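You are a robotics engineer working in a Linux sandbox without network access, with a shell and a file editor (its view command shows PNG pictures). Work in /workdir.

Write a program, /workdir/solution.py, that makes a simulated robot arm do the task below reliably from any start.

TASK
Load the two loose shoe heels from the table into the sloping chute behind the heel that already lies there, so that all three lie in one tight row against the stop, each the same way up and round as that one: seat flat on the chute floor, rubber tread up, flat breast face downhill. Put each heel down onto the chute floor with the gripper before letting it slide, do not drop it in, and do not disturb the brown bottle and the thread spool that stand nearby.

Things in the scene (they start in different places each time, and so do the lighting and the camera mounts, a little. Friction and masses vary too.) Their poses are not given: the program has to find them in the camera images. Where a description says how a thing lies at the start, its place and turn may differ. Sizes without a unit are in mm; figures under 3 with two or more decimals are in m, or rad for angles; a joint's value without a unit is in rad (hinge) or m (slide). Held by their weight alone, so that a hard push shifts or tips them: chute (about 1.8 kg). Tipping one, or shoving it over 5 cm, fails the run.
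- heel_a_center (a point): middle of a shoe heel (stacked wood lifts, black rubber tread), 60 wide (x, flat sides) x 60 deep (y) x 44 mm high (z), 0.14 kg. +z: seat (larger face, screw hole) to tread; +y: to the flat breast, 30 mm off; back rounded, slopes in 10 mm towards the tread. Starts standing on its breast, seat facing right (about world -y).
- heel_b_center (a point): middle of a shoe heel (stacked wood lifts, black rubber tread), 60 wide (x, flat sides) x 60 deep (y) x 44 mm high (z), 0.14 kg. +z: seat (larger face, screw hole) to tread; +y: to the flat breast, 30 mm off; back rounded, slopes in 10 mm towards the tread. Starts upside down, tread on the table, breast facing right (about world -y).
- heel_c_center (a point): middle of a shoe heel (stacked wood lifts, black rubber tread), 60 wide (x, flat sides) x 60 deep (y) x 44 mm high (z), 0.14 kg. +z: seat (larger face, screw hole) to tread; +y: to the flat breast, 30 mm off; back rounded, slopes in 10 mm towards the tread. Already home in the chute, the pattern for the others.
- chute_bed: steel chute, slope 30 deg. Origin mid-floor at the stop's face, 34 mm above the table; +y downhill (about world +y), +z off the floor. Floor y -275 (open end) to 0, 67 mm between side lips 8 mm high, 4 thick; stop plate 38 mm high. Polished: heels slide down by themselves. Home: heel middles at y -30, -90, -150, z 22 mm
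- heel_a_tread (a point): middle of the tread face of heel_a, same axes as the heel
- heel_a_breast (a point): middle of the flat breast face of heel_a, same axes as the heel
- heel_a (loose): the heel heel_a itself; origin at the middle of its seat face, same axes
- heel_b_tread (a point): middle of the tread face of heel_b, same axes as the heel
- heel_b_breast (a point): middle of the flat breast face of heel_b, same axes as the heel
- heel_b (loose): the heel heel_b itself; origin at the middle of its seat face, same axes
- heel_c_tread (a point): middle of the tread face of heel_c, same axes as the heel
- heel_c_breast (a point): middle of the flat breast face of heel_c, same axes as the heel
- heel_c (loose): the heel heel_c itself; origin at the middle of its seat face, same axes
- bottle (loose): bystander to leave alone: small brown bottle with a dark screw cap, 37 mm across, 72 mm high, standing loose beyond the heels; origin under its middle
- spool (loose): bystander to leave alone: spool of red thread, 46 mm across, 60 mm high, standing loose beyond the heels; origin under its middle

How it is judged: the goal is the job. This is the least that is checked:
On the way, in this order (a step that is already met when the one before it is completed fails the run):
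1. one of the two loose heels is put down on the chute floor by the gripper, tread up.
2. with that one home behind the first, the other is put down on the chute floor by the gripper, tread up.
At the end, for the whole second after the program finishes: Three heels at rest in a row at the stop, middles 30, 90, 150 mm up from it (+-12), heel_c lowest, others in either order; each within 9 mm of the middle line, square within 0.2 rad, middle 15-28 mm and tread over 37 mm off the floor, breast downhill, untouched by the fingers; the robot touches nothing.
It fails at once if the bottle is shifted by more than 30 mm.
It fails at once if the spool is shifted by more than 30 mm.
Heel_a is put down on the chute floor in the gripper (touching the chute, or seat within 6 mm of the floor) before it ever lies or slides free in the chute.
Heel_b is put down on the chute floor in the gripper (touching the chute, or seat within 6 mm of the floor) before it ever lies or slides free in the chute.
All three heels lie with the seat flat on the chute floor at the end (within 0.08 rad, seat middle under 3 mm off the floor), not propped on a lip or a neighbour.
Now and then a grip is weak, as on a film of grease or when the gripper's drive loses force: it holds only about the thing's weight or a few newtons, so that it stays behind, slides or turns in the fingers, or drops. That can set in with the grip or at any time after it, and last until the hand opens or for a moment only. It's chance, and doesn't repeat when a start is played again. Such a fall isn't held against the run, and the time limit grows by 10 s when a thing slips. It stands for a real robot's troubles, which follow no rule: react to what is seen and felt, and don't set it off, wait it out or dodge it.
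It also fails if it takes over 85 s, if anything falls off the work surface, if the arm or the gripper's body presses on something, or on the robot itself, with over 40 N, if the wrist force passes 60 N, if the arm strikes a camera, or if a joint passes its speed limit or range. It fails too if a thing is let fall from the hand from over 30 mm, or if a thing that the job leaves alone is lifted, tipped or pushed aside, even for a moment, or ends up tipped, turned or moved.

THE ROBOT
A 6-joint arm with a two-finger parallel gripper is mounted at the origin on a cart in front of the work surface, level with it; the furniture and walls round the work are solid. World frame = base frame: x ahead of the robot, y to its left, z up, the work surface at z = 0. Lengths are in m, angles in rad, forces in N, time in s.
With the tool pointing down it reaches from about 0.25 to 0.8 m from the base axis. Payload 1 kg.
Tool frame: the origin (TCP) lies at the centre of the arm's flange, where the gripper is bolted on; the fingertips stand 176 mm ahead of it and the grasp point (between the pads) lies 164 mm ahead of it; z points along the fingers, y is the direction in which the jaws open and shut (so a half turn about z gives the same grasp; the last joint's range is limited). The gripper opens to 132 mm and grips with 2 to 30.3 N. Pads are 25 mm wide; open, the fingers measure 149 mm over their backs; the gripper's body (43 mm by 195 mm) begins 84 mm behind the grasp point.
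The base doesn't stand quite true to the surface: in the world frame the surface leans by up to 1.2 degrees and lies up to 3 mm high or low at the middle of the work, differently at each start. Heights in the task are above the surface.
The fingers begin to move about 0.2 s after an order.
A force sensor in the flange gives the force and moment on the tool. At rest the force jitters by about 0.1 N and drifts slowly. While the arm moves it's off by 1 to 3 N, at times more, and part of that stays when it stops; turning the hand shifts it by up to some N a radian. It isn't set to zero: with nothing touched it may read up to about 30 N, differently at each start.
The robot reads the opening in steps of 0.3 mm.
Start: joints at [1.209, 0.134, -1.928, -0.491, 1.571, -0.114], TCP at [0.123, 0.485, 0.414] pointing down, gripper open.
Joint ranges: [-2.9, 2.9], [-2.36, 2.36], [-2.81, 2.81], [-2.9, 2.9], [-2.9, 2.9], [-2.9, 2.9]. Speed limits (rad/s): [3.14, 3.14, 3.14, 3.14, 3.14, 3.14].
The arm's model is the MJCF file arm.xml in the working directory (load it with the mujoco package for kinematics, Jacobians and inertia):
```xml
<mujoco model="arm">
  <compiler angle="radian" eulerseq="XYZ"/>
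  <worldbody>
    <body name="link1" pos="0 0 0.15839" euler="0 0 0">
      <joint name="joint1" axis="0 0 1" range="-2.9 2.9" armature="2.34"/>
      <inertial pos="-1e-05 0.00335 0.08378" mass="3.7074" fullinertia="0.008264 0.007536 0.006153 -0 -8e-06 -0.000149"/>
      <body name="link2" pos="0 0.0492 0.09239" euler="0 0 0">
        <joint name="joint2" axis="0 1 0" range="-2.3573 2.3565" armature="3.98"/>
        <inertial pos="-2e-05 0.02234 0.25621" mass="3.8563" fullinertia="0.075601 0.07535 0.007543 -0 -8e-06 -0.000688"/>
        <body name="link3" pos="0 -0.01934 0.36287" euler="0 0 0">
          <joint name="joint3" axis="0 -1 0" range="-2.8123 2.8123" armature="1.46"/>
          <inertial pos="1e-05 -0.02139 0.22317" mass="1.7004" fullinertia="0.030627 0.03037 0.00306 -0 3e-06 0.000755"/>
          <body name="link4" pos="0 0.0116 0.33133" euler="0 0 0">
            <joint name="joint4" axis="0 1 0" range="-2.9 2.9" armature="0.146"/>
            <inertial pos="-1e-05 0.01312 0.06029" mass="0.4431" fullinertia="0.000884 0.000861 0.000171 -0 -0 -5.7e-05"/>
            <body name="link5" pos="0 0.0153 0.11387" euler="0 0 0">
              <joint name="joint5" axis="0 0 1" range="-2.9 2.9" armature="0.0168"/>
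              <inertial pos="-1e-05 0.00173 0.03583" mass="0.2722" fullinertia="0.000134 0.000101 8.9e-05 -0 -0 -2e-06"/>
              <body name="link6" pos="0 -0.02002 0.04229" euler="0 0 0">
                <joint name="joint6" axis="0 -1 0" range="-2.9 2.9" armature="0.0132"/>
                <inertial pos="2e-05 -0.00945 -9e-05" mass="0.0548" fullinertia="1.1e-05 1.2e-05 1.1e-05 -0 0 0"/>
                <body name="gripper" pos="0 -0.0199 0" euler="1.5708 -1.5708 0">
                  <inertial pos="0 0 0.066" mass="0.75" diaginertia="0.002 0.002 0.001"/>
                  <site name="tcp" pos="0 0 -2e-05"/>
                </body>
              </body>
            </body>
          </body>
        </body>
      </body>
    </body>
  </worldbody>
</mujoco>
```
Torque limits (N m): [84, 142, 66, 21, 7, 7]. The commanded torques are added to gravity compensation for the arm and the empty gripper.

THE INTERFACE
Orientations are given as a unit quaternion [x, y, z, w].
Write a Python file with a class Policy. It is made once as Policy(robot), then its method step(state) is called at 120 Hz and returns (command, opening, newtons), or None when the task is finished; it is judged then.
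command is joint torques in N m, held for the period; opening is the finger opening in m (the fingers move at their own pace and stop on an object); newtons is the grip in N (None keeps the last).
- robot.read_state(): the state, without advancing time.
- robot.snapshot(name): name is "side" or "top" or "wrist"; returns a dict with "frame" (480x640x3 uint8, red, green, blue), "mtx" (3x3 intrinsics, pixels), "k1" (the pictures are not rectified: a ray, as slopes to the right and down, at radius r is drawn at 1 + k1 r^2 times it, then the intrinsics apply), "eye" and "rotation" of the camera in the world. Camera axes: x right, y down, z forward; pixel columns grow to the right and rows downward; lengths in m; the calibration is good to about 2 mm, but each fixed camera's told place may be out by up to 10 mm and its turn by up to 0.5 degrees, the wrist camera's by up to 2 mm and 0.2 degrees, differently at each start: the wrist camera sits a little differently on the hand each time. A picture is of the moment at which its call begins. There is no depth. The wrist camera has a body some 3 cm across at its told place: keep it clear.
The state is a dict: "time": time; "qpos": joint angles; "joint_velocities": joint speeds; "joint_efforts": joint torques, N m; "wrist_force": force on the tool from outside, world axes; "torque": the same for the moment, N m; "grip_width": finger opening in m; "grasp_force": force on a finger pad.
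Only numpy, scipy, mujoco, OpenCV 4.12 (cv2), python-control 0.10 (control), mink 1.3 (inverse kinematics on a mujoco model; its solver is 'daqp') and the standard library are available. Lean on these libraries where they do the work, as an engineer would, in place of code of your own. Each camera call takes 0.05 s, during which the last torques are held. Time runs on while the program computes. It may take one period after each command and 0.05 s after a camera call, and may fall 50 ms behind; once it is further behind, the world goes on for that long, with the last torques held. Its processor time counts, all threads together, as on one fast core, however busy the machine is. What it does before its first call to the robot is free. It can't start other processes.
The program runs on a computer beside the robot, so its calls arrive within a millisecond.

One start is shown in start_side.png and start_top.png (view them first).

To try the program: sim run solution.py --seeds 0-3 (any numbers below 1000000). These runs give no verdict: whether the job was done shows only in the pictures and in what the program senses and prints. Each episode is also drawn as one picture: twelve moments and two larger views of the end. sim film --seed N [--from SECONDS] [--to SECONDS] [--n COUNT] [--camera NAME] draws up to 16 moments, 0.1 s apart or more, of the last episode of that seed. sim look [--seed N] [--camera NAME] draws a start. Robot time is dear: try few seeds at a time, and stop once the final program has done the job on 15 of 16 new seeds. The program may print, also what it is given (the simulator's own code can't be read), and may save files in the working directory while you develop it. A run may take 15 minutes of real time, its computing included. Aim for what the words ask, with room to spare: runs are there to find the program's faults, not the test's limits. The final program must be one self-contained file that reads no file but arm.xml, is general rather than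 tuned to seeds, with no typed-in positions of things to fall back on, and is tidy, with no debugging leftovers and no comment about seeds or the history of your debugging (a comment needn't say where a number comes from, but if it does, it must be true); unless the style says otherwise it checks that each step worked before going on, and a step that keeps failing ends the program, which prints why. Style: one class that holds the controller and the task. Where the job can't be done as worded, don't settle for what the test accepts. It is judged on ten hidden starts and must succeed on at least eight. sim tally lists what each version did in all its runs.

View /workdir/start_side.png

View /workdir/start_top.png

```bash
cd /workdir; ls -la; cat arm.xml; sim --help; nproc; python -V
```

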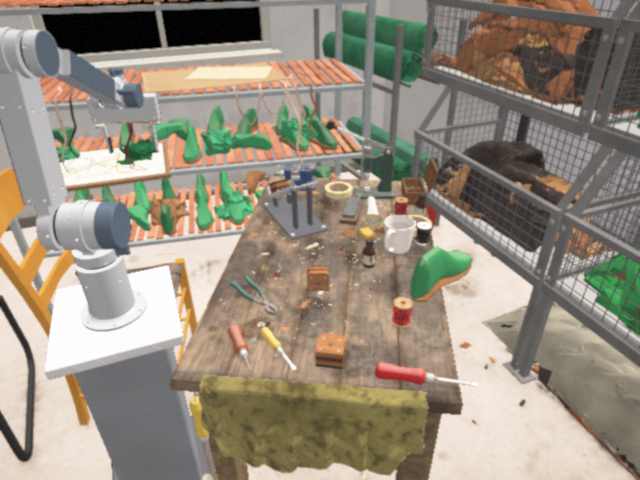

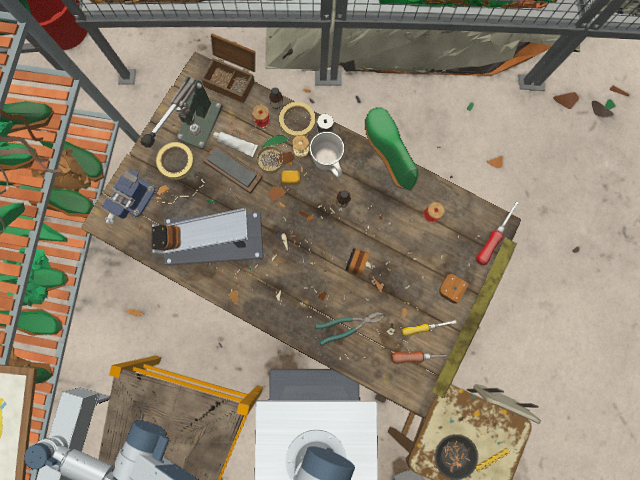

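```text
total 1052
drwxr-xr-x  3 agent agent   4096 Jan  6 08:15 .
drwxr-xr-x 23 root  root    4096 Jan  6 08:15 ..
-rw-r--r--  1 agent agent   2075 Jan  1  1970 arm.xml
drwxr-xr-x  2 agent agent   4096 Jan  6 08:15 pics
-rw-r--r--  1 agent agent 495772 Jan  1  1970 start_side.png
-rw-r--r--  1 agent agent 559093 Jan  1  1970 start_top.png
<mujoco model="arm">
  <compiler angle="radian" eulerseq="XYZ"/>
  <worldbody>
    <body name="link1" pos="0 0 0.15839" euler="0 0 0">
      <joint name="joint1" axis="0 0 1" range="-2.9 2.9" armature="2.34"/>
      <inertial pos="-1e-05 0.00335 0.08378" mass="3.7074" fullinertia="0.008264 0.007536 0.006153 -0 -8e-06 -0.000149"/>
      <body name="link2" pos="0 0.0492 0.09239" euler="0 0 0">
        <joint name="joint2" axis="0 1 0" range="-2.3573 2.3565" armature="3.98"/>
        <inertial pos="-2e-05 0.02234 0.25621" mass="3.8563" fullinertia="0.075601 0.07535 0.007543 -0 -8e-06 -0.000688"/>
        <body name="link3" pos="0 -0.01934 0.36287" euler="0 0 0">
          <joint name="joint3" axis="0 -1 0" range="-2.8123 2.8123" armature="1.46"/>
          <inertial pos="1e-05 -0.02139 0.22317" mass="1.7004" fullinertia="0.030627 0.03037 0.00306 -0 3e-06 0.000755"/>
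          <body name="link4" pos="0 0.0116 0.33133" euler="0 0 0">
            <joint name="joint4" axis="0 1 0" range="-2.9 2.9" armature="0.146"/>
            <inertial pos="-1e-05 0.01312 0.06029" mass="0.4431" fullinertia="0.000884 0.000861 0.000171 -0 -0 -5.7e-05"/>
            <body name="link5" pos="0 0.0153 0.11387" euler="0 0 0">
              <joint name="joint5" axis="0 0 1" range="-2.9 2.9" armature="0.0168"/>
              <inertial pos="-1e-05 0.00173 0.03583" mass="0.2722" fullinertia="0.000134 0.000101 8.9e-05 -0 -0 -2e-06"/>
              <body name="link6" pos="0 -0.02002 0.04229" euler="0 0 0">
                <joint name="joint6" axis="0 -1 0" range="-2.9 2.9" armature="0.0132"/>
                <inertial pos="2e-05 -0.00945 -9e-05" mass="0.0548" fullinertia="1.1e-05 1.2e-05 1.1e-05 -0 0 0"/>
                <body name="gripper" pos="0 -0.0199 0" euler="1.5708 -1.5708 0">
                  <inertial pos="0 0 0.066" mass="0.75" diaginertia="0.002 0.002 0.001"/>
                  <site name="tcp" pos="0 0 -2e-05"/>
                </body>
              </body>
            </body>
          </body>
        </body>
      </body>
    </body>
  </worldbody>
</mujoco>usage: sim [-h] {run,look,film,tally} ...

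positional arguments:
  {run,look,film,tally}

options:
  -h, --help            show this help message and exit
4
Python 3.13.15
```

```bash
cd /workdir; for c in run look film tally; do sim $c --help; done; sim look --seed 1; sim look --seed 2 --camera top; sim look --seed 2 --camera wrist; ls pics
```

```bash
cd /workdir; python -c "
import cv2
a=cv2.imread('start_top.png');print(a.shape)
cv2.imwrite('pics/z1.png',cv2.resize(a[150:350,130:500],None,fx=4,fy=4,interpolation=cv2.INTER_CUBIC))
a=cv2.imread('start_side.png')
cv2.imwrite('pics/z2.png',cv2.resize(a[150:390,220:460],None,fx=4,fy=4,interpolation=cv2.INTER_CUBIC))"
```

View /workdir/pics/z1.png

View /workdir/pics/z2.png

```text
usage: sim run [-h] [--seeds SEEDS] [--film] program

positional arguments:
  program

options:
  -h, --help     show this help message and exit
  --seeds SEEDS
  --film
usage: sim look [-h] [--seed SEED] [--camera CAMERA]

options:
  -h, --help       show this help message and exit
  --seed SEED
  --camera CAMERA
usage: sim film [-h] [--seed SEED] [--from START] [--to STOP] [--n N]
                [--camera CAMERA]

options:
  -h, --help       show this help message and exit
  --seed SEED
  --from START
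  --to STOP
  --n N
  --camera CAMERA
usage: sim tally [-h] [program]

positional arguments:
  program

options:
  -h, --help  show this help message and exit
picture: /workdir/pics/look_1.png
picture: /workdir/pics/look_2.png
picture: /workdir/pics/look_3.png
look_1.png
look_2.png
look_3.png
```

```text
(480, 640, 3)
```

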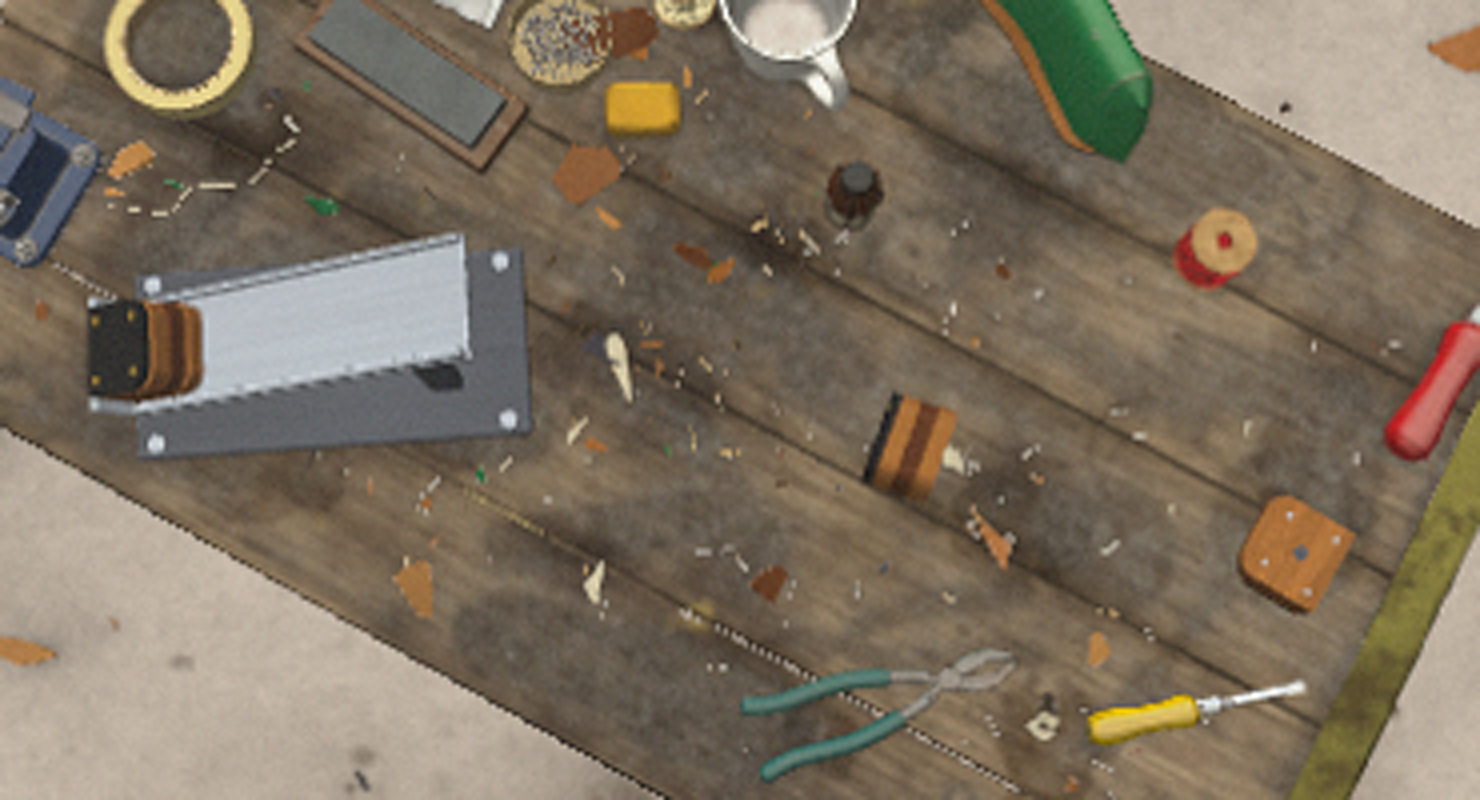

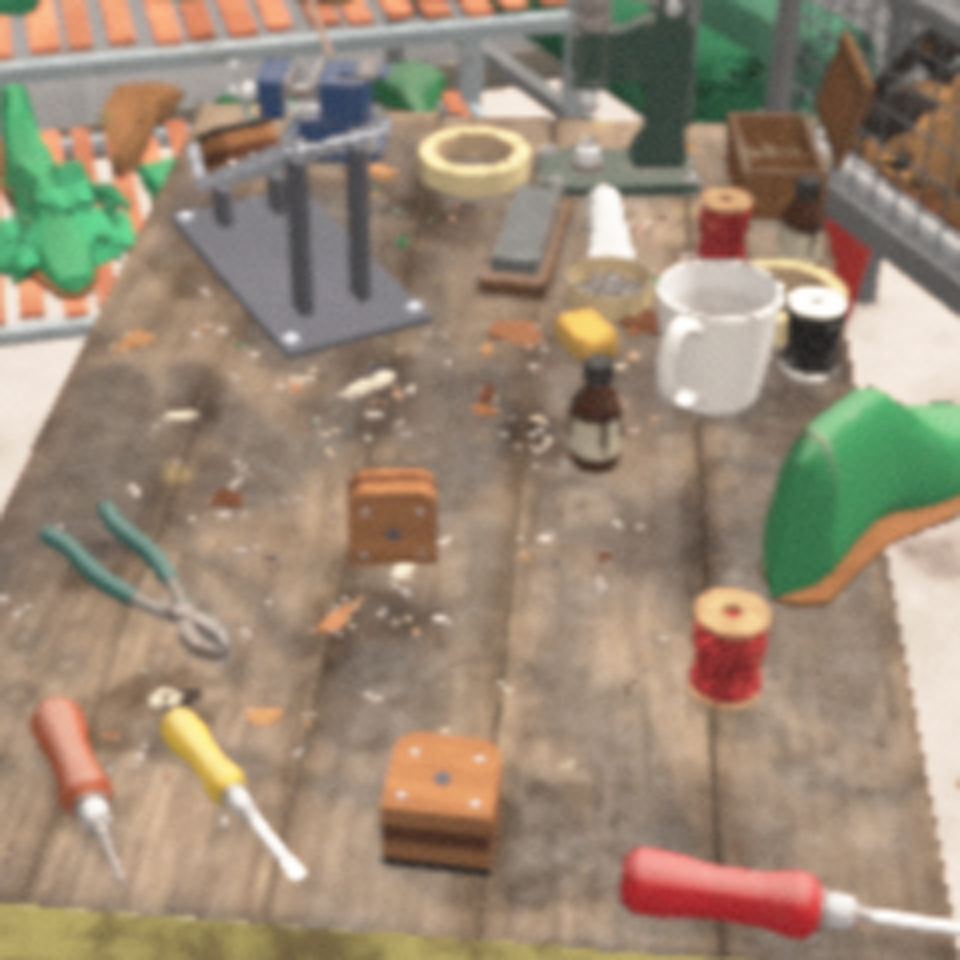

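View /workdir/pics/look_1.png

View /workdir/pics/look_2.png

View /workdir/pics/look_3.png

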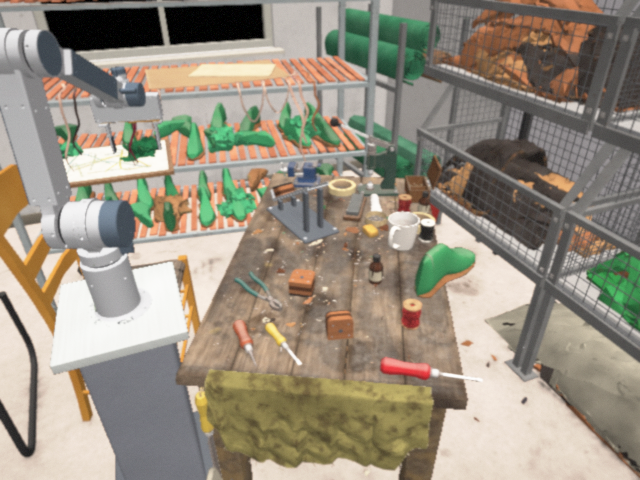

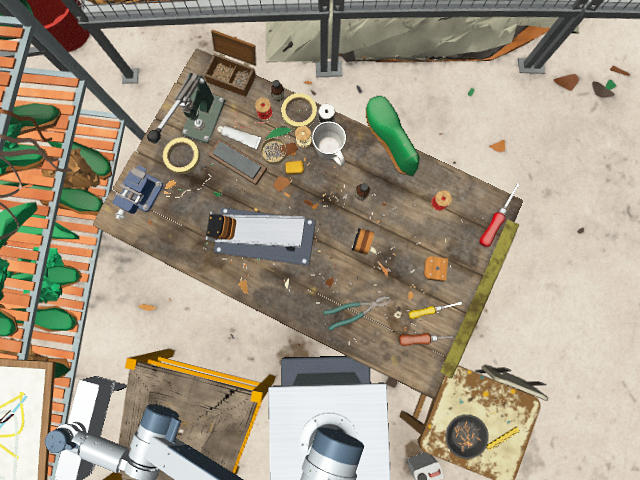

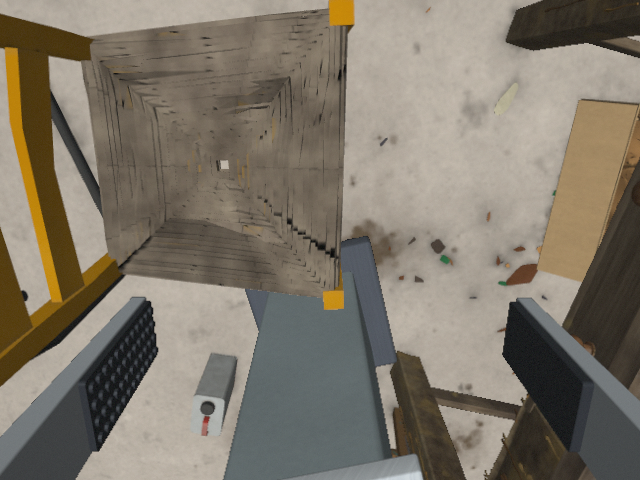

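```bash
mkdir -p /workdir/dev/data; cd /workdir; cat > dev/probe0.py <<'E'
import numpy as np, mujoco, pickle
np.set_printoptions(precision=4,suppress=True)
class Policy:
    def __init__(s,robot):
        m=mujoco.MjModel.from_xml_path('arm.xml');d=mujoco.MjData(m)
        st=robot.read_state();print(st)
        d.qpos[:]=st['qpos'];mujoco.mj_forward(m,d)
        p=d.site_xpos[0];R=d.site_xmat[0].reshape(3,3);print(p,R)
        out={}
        for n in('top','side','wrist'):
            c=robot.snapshot(n);out[n]=c
            print(n,{k:np.array(v) for k,v in c.items() if k!='frame'})
        from scipy.spatial.transform import Rotation as Ro
        Rc=np.array(c['rotation']); Rc=Rc if Rc.shape==(3,3) else Ro.from_quat(Rc).as_matrix()
        print(R.T@(c['eye']-p),R.T@Rc)
        import time
        pickle.dump(out,open('dev/data/start_%d.pkl'%(time.time()*10),'wb'))
    def step(s,st): return None
E
sim run dev/probe0.py --seeds 0-1; ls dev/data pics
```

```text
seed 0: ran (1.45 s)
  peaks (forces smoothed over 0.04 s; joint_speed as a share of its limit): {'wrist_N': 0.06, 'joint_speed': 0.0}
  printed:
    {'time': 0.0, 'qpos': array([ 1.2092,  0.1345, -1.9293, -0.4906,  1.5708, -0.1138]), 'joint_velocities': array([ 0.0006, -0.0004, -0.0012, -0.0005, -0.001 , -0.    ]), 'joint_efforts': array([ -0.0147, -12.4554,   9.5123,  -1.9369,  -0.0048,   0.0021]), 'wrist_force': array([ 2.6898,  4.6692, -7.789 ]), 'torque': array([ 0.122 , -0.1582, -0.0512]), 'grasp_force': 0.0, 'grip_width': 0.13192}
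    [0.1226 0.4846 0.4133] [[ 0.2453  0.9695 -0.0009]
     [ 0.9695 -0.2453 -0.0022]
     [-0.0024 -0.0003 -1.    ]]
    top {'mtx': array([[505.009 ,   0.    , 318.352 ],
           [  0.    , 505.009 , 232.0872],
           [  0.    ,   0.    ,   1.    ]]), 'k1': array(-0.0828), 'eye': array([0.3601, 0.0125, 1.3808]), 'rotation': array([-0.7043,  0.705 , -0.0555,  0.062 ])}
    side {'mtx': array([[461.2634,   0.    , 321.0632],
           [  0.    , 461.2634, 240.633 ],
           [  0.    ,   0.    ,   1.    ]]), 'k1': array(-0.0062), 'eye': array([ 0.1338, -1.0599,  0.7262]), 'rotation': array([ 0.8454, -0.177 ,  0.0869, -0.4964])}
    wrist {'mtx': array([[462.581 ,   0.    , 318.4022],
           [  0.    , 462.581 , 235.3543],
           [  0.    ,   0.    ,   1.    ]]), 'k1': array(-0.021), 'eye': array([0.1391, 0.5683, 0.3927]), 'rotation': array([ 0.9804, -0.1218, -0.0188,  0.1535])}
    [ 0.0852 -0.0045  0.0204] [[ 0.0006 -0.9529 -0.3034]
     [ 1.      0.0003  0.001 ]
     [-0.0009 -0.3034  0.9529]]
seed 1: ran (1.45 s)
  peaks (forces smoothed over 0.04 s; joint_speed as a share of its limit): {'wrist_N': 0.06, 'joint_speed': 0.0}
  printed:
    {'time': 0.0, 'qpos': array([ 1.2092,  0.1345, -1.9293, -0.4906,  1.5708, -0.1138]), 'joint_velocities': array([-0.0002,  0.0002, -0.0011, -0.0001,  0.0013,  0.001 ]), 'joint_efforts': array([ -0.2135, -12.1889,   9.5958,  -1.9482,  -0.0069,   0.0049]), 'wrist_force': array([ 0.557 , -4.8082, -2.0181]), 'torque': array([-0.0398,  0.0237, -0.0439]), 'grasp_force': 0.0, 'grip_width': 0.13192}
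    [0.1226 0.4846 0.4133] [[ 0.2453  0.9695 -0.0009]
     [ 0.9695 -0.2453 -0.0022]
     [-0.0024 -0.0003 -1.    ]]
    top {'mtx': array([[505.009 ,   0.    , 318.352 ],
           [  0.    , 505.009 , 232.0872],
           [  0.    ,   0.    ,   1.    ]]), 'k1': array(-0.0828), 'eye': array([0.3771, 0.0202, 1.3734]), 'rotation': array([-0.699 ,  0.7123, -0.0459,  0.0431])}
    side {'mtx': array([[461.2634,   0.    , 321.0632],
           [  0.    , 461.2634, 240.633 ],
           [  0.    ,   0.    ,   1.    ]]), 'k1': array(-0.0062), 'eye': array([ 0.1639, -1.0464,  0.7667]), 'rotation': array([ 0.8594, -0.1729,  0.0805, -0.4744])}
    wrist {'mtx': array([[462.581 ,   0.    , 318.4022],
           [  0.    , 462.581 , 235.3543],
           [  0.    ,   0.    ,   1.    ]]), 'k1': array(-0.021), 'eye': array([0.1391, 0.5683, 0.3927]), 'rotation': array([ 0.9804, -0.1218, -0.0188,  0.1535])}
    [ 0.0852 -0.0045  0.0204] [[ 0.0006 -0.9529 -0.3034]
     [ 1.      0.0003  0.001 ]
     [-0.0009 -0.3034  0.9529]]
2 run
dev/data:
start_17992234445.pkl
start_17992234461.pkl

pics:
look_1.png
look_2.png
look_3.png
z1.png
z2.png
```

```bash
cd /workdir; rm dev/data/*; sed -i 's/;print(st)//; s/;print(p,R)//; /print(n,/d; /print(R.T/d' dev/probe0.py; sim run dev/probe0.py --seeds 0-15 | grep -c ran; ls dev/data pics/*; cat > dev/util.py <<'E'
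import numpy as np, cv2, pickle, glob
from scipy.spatial.transform import Rotation as Ro
np.set_printoptions(precision=4,suppress=True,linewidth=160)
def proj(c,P):
    R=Ro.from_quat(c['rotation']).as_matrix(); q=(P-c['eye'])@R; s=q[...,:2]/q[...,2:]
    s=s*(1+c['k1']*(s**2).sum(-1,keepdims=True)); K=c['mtx']
    return s*K[0,0]+K[:2,2]
def ortho(c,z,x=(0.2,0.85),y=(-0.55,0.6),res=0.002):
    X,Y=np.meshgrid(np.arange(x[1],x[0],-res),np.arange(y[1],y[0],-res),indexing='ij')
    uv=proj(c,np.stack([X,Y,X*0+z],-1)).astype(np.float32)
    return cv2.remap(c['frame'],uv[...,0],uv[...,1],cv2.INTER_CUBIC)[...,::-1].copy()
def tile(ims,n):
    ims=list(ims)
    while len(ims)%n: ims.append(ims[0]*0)
    return np.vstack([np.hstack(ims[i:i+n]) for i in range(0,len(ims),n)])
E
python -c "
import sys;sys.path.insert(0,'dev')
from util import *
ims=[]
for f in sorted(glob.glob('dev/data/start*')):
    d=pickle.load(open(f,'rb'));im=ortho(d['top'],0.03)
    for x in (0.3,.4,.5,.6,.7):
        for y in np.arange(-.5,.6,.1): cv2.circle(im,(int((0.6-y)/.002),int((.85-x)/.002)),2 if abs(y)<1e-3 else 1,(255,255,0),-1)
    ims.append(im)
cv2.imwrite('pics/z1.png',tile(ims[:15],3))"
```

View /workdir/pics/z1.png

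```text
16
pics/look_1.png
pics/look_2.png
pics/look_3.png
pics/z1.png
pics/z2.png

dev/data:
start_17992234845.pkl
start_17992234846.pkl
start_17992234876.pkl
start_17992234898.pkl
start_17992234930.pkl
start_17992234937.pkl
start_17992234957.pkl
start_17992234976.pkl
start_17992235010.pkl
start_17992235031.pkl
start_17992235036.pkl
start_17992235065.pkl
start_17992235090.pkl
start_17992235117.pkl
start_17992235121.pkl
start_17992235151.pkl
```

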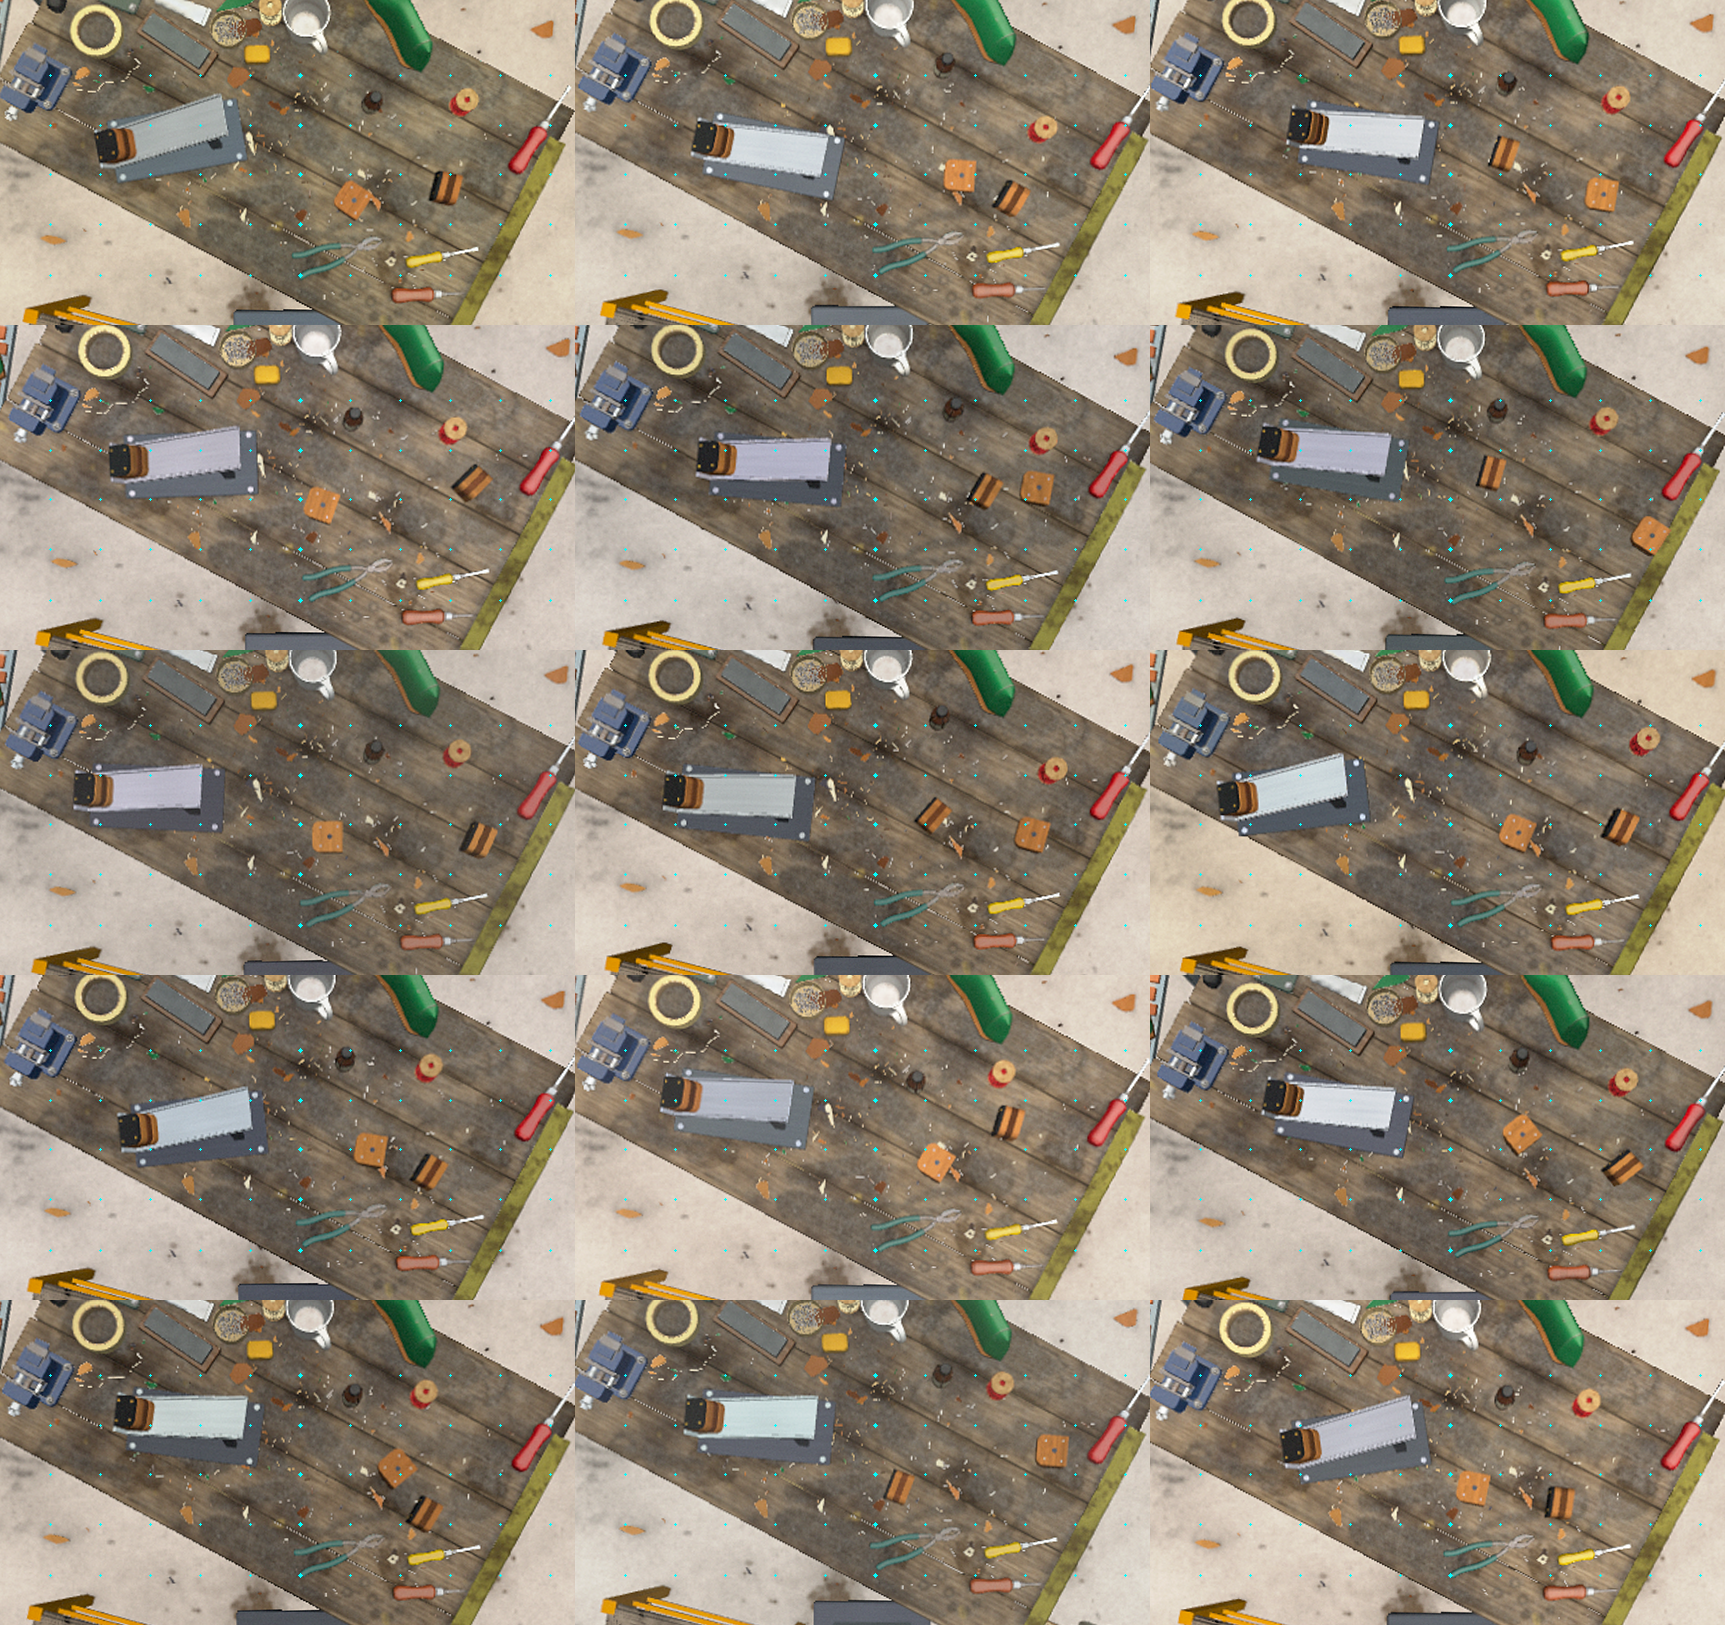

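```bash
cd /workdir; cat > dev/probe1.py <<'E'
import numpy as np, mujoco, pickle, mink, time
from scipy.spatial.transform import Rotation as Ro
np.set_printoptions(precision=4,suppress=True,linewidth=160)
def tool(z,x):
    z=np.array(z,float);z/=np.linalg.norm(z);x=np.array(x,float);x-=z*(x@z);x/=np.linalg.norm(x)
    return np.column_stack([x,np.cross(z,x),z])
class Policy:
    def __init__(s,robot):
        s.r=robot
        s.m=mujoco.MjModel.from_xml_path('arm.xml');s.m.opt.gravity[:]=0;s.d=mujoco.MjData(s.m)
        s.cfg=mink.Configuration(s.m);s.task=mink.FrameTask('tcp','site',1.,0.3,lm_damping=1e-3)
        s.st=robot.read_state();s.q=s.st['qpos'].copy();s.v=np.zeros(6);s.a=np.zeros(6);s.I=np.zeros(6)
        s.g=s.run();s.log=[];s.pics=[];s.w=0.132
    def ik(s,p,R,q):
        s.cfg.update(q);s.task.set_target(mink.SE3.from_rotation_and_translation(mink.SO3.from_matrix(R),np.array(p,float)))
        t=time.process_time()
        for i in range(50):
            v=mink.solve_ik(s.cfg,[s.task],1.,'daqp',1e-6);v*=min(1,.5/np.abs(v).max());s.cfg.integrate_inplace(v,1.)
            if np.abs(v).max()<1e-5:break
        print('ik',i,time.process_time()-t,s.cfg.q)
        return s.cfg.q.copy()
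    def move(s,q1):
        q0=s.q.copy();D=q1-q0;T=max(0.7,np.abs(D).max()*1.875/1.8);t0=s.st['time']
        while True:
            u=min(1,(s.st['time']-t0)/T)
            s.q=q0+D*(10*u**3-15*u**4+6*u**5);s.v=D*30*u*u*(1-u)**2/T;s.a=D*60*u*(1-u)*(1-2*u)/T/T
            yield
            if u>=1:break
    def wait(s,T):
        t0=s.st['time']
        while s.st['time']<t0+T: yield
    def snap(s,n):
        c=s.r.snapshot(n);c['name']=n;c['q']=s.st['qpos'].copy();s.pics.append(c)
    def run(s):
        s.snap('top');yield
        s.snap('side');yield
        for p,z,x in [((.55,.35,.40),(0,0,-1),(0,1,0)),((.55,.22,.38),(0,0,-1),(0,1,0)),((.5,-.1,.40),(0,0,-1),(0,1,0)),((.5,-.1,.28),(0,0,-1),(0,1,0)),((.5,-.25,.28),(0,0,-1),(0,1,0)),((.5,0,.28),(0,-.7,-1),(0,1,0)),((.5,-.35,.28),(0,.7,-1),(0,1,0))]:
            yield from s.move(s.ik(p,tool(z,x),s.q));yield from s.wait(.3);s.snap('wrist');yield
        s.w=0.06;yield from s.wait(1.2);s.snap('wrist');yield
        pickle.dump((s.pics,s.log),open('dev/data/p1_%d.pkl'%(time.time()*10),'wb'))
    def step(s,st):
        s.st=st
        try: next(s.g)
        except StopIteration: return None
        d=s.d;d.qpos[:]=st['qpos'];d.qvel[:]=st['joint_velocities'];mujoco.mj_forward(s.m,d)
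        M=np.zeros((6,6));mujoco.mj_fullM(s.m,M,d.qM) if hasattr(d,'qM') else mujoco.mj_fullM(s.m,d,M)
        e=s.q-d.qpos;s.I+=e/120
        tau=M@(s.a+600*e+45*(s.v-d.qvel)+3000*s.I)+d.qfrc_bias
        s.log.append(np.r_[st['time'],s.q,s.v,s.a,d.qpos,d.qvel,tau,st['wrist_force'],st['grip_width']])
        return tau,s.w,20.
E
python -c "import mujoco;print(mujoco.__version__, mujoco.mj_fullM.__doc__)"; python -c "import matplotlib"; sim run dev/probe1.py --seeds 0-0
```

```text
3.10.0 mj_fullM(m: mujoco._structs.MjModel, d: mujoco._structs.MjData, dst: typing.Annotated[numpy.typing.NDArray[numpy.float64], "[m, n]", "flags.writeable", "flags.c_contiguous"]) -> None

Convert sparse inertia matrix into full (i.e. dense) matrix.

seed 0: stopped at 0.05 s: the program stopped with an error, or used up its computing time (0.05 s)
  peaks (forces smoothed over 0.04 s; joint_speed as a share of its limit): {'wrist_N': 0.05, 'joint_speed': 0.0}
  printed:
    Traceback (most recent call last):
      File "/workdir/dev/probe1.py", line 46, in step
        M=np.zeros((6,6));mujoco.mj_fullM(s.m,M,d.qM) if hasattr(d,'qM') else mujoco.mj_fullM(s.m,d,M)
                          ~~~~~~~~~~~~~~~^^^^^^^^^^^^
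    TypeError: mj_fullM(): incompatible function arguments. The following argument types are supported:
        1. (m: mujoco._structs.MjModel, d: mujoco._structs.MjData, dst: typing.Annotated[numpy.typing.NDArray[numpy.float64], "[m, n]", "flags.writeable", "flags.c_contiguous"]) -> None
    
    Invoked with: <mujoco._structs.MjModel object at 0x7f521f8d81b0>, array([[0., 0., 0., 0., 0., 0.],
           [0., 0., 0., 0., 0., 0.],
           [0., 0., 0., 0., 0., 0.],
           [0., 0., 0., 0., 0., 0.],
           [0., 0., 0., 0., 0., 0.],
           [0., 0., 0., 0., 0., 0.]]), array([ 2.8478,  4.9269, -0.0874,  1.9188, -0.3266, -0.0191,  0.1848, -0.1078,  0.0881,  0.0046,  0.0274,  0.    , -0.    ,  0.    ,  0.04  ,  0.0142,  0.    ,
           -0.    ,  0.    ,  0.    , -0.001 ])
1 run
```

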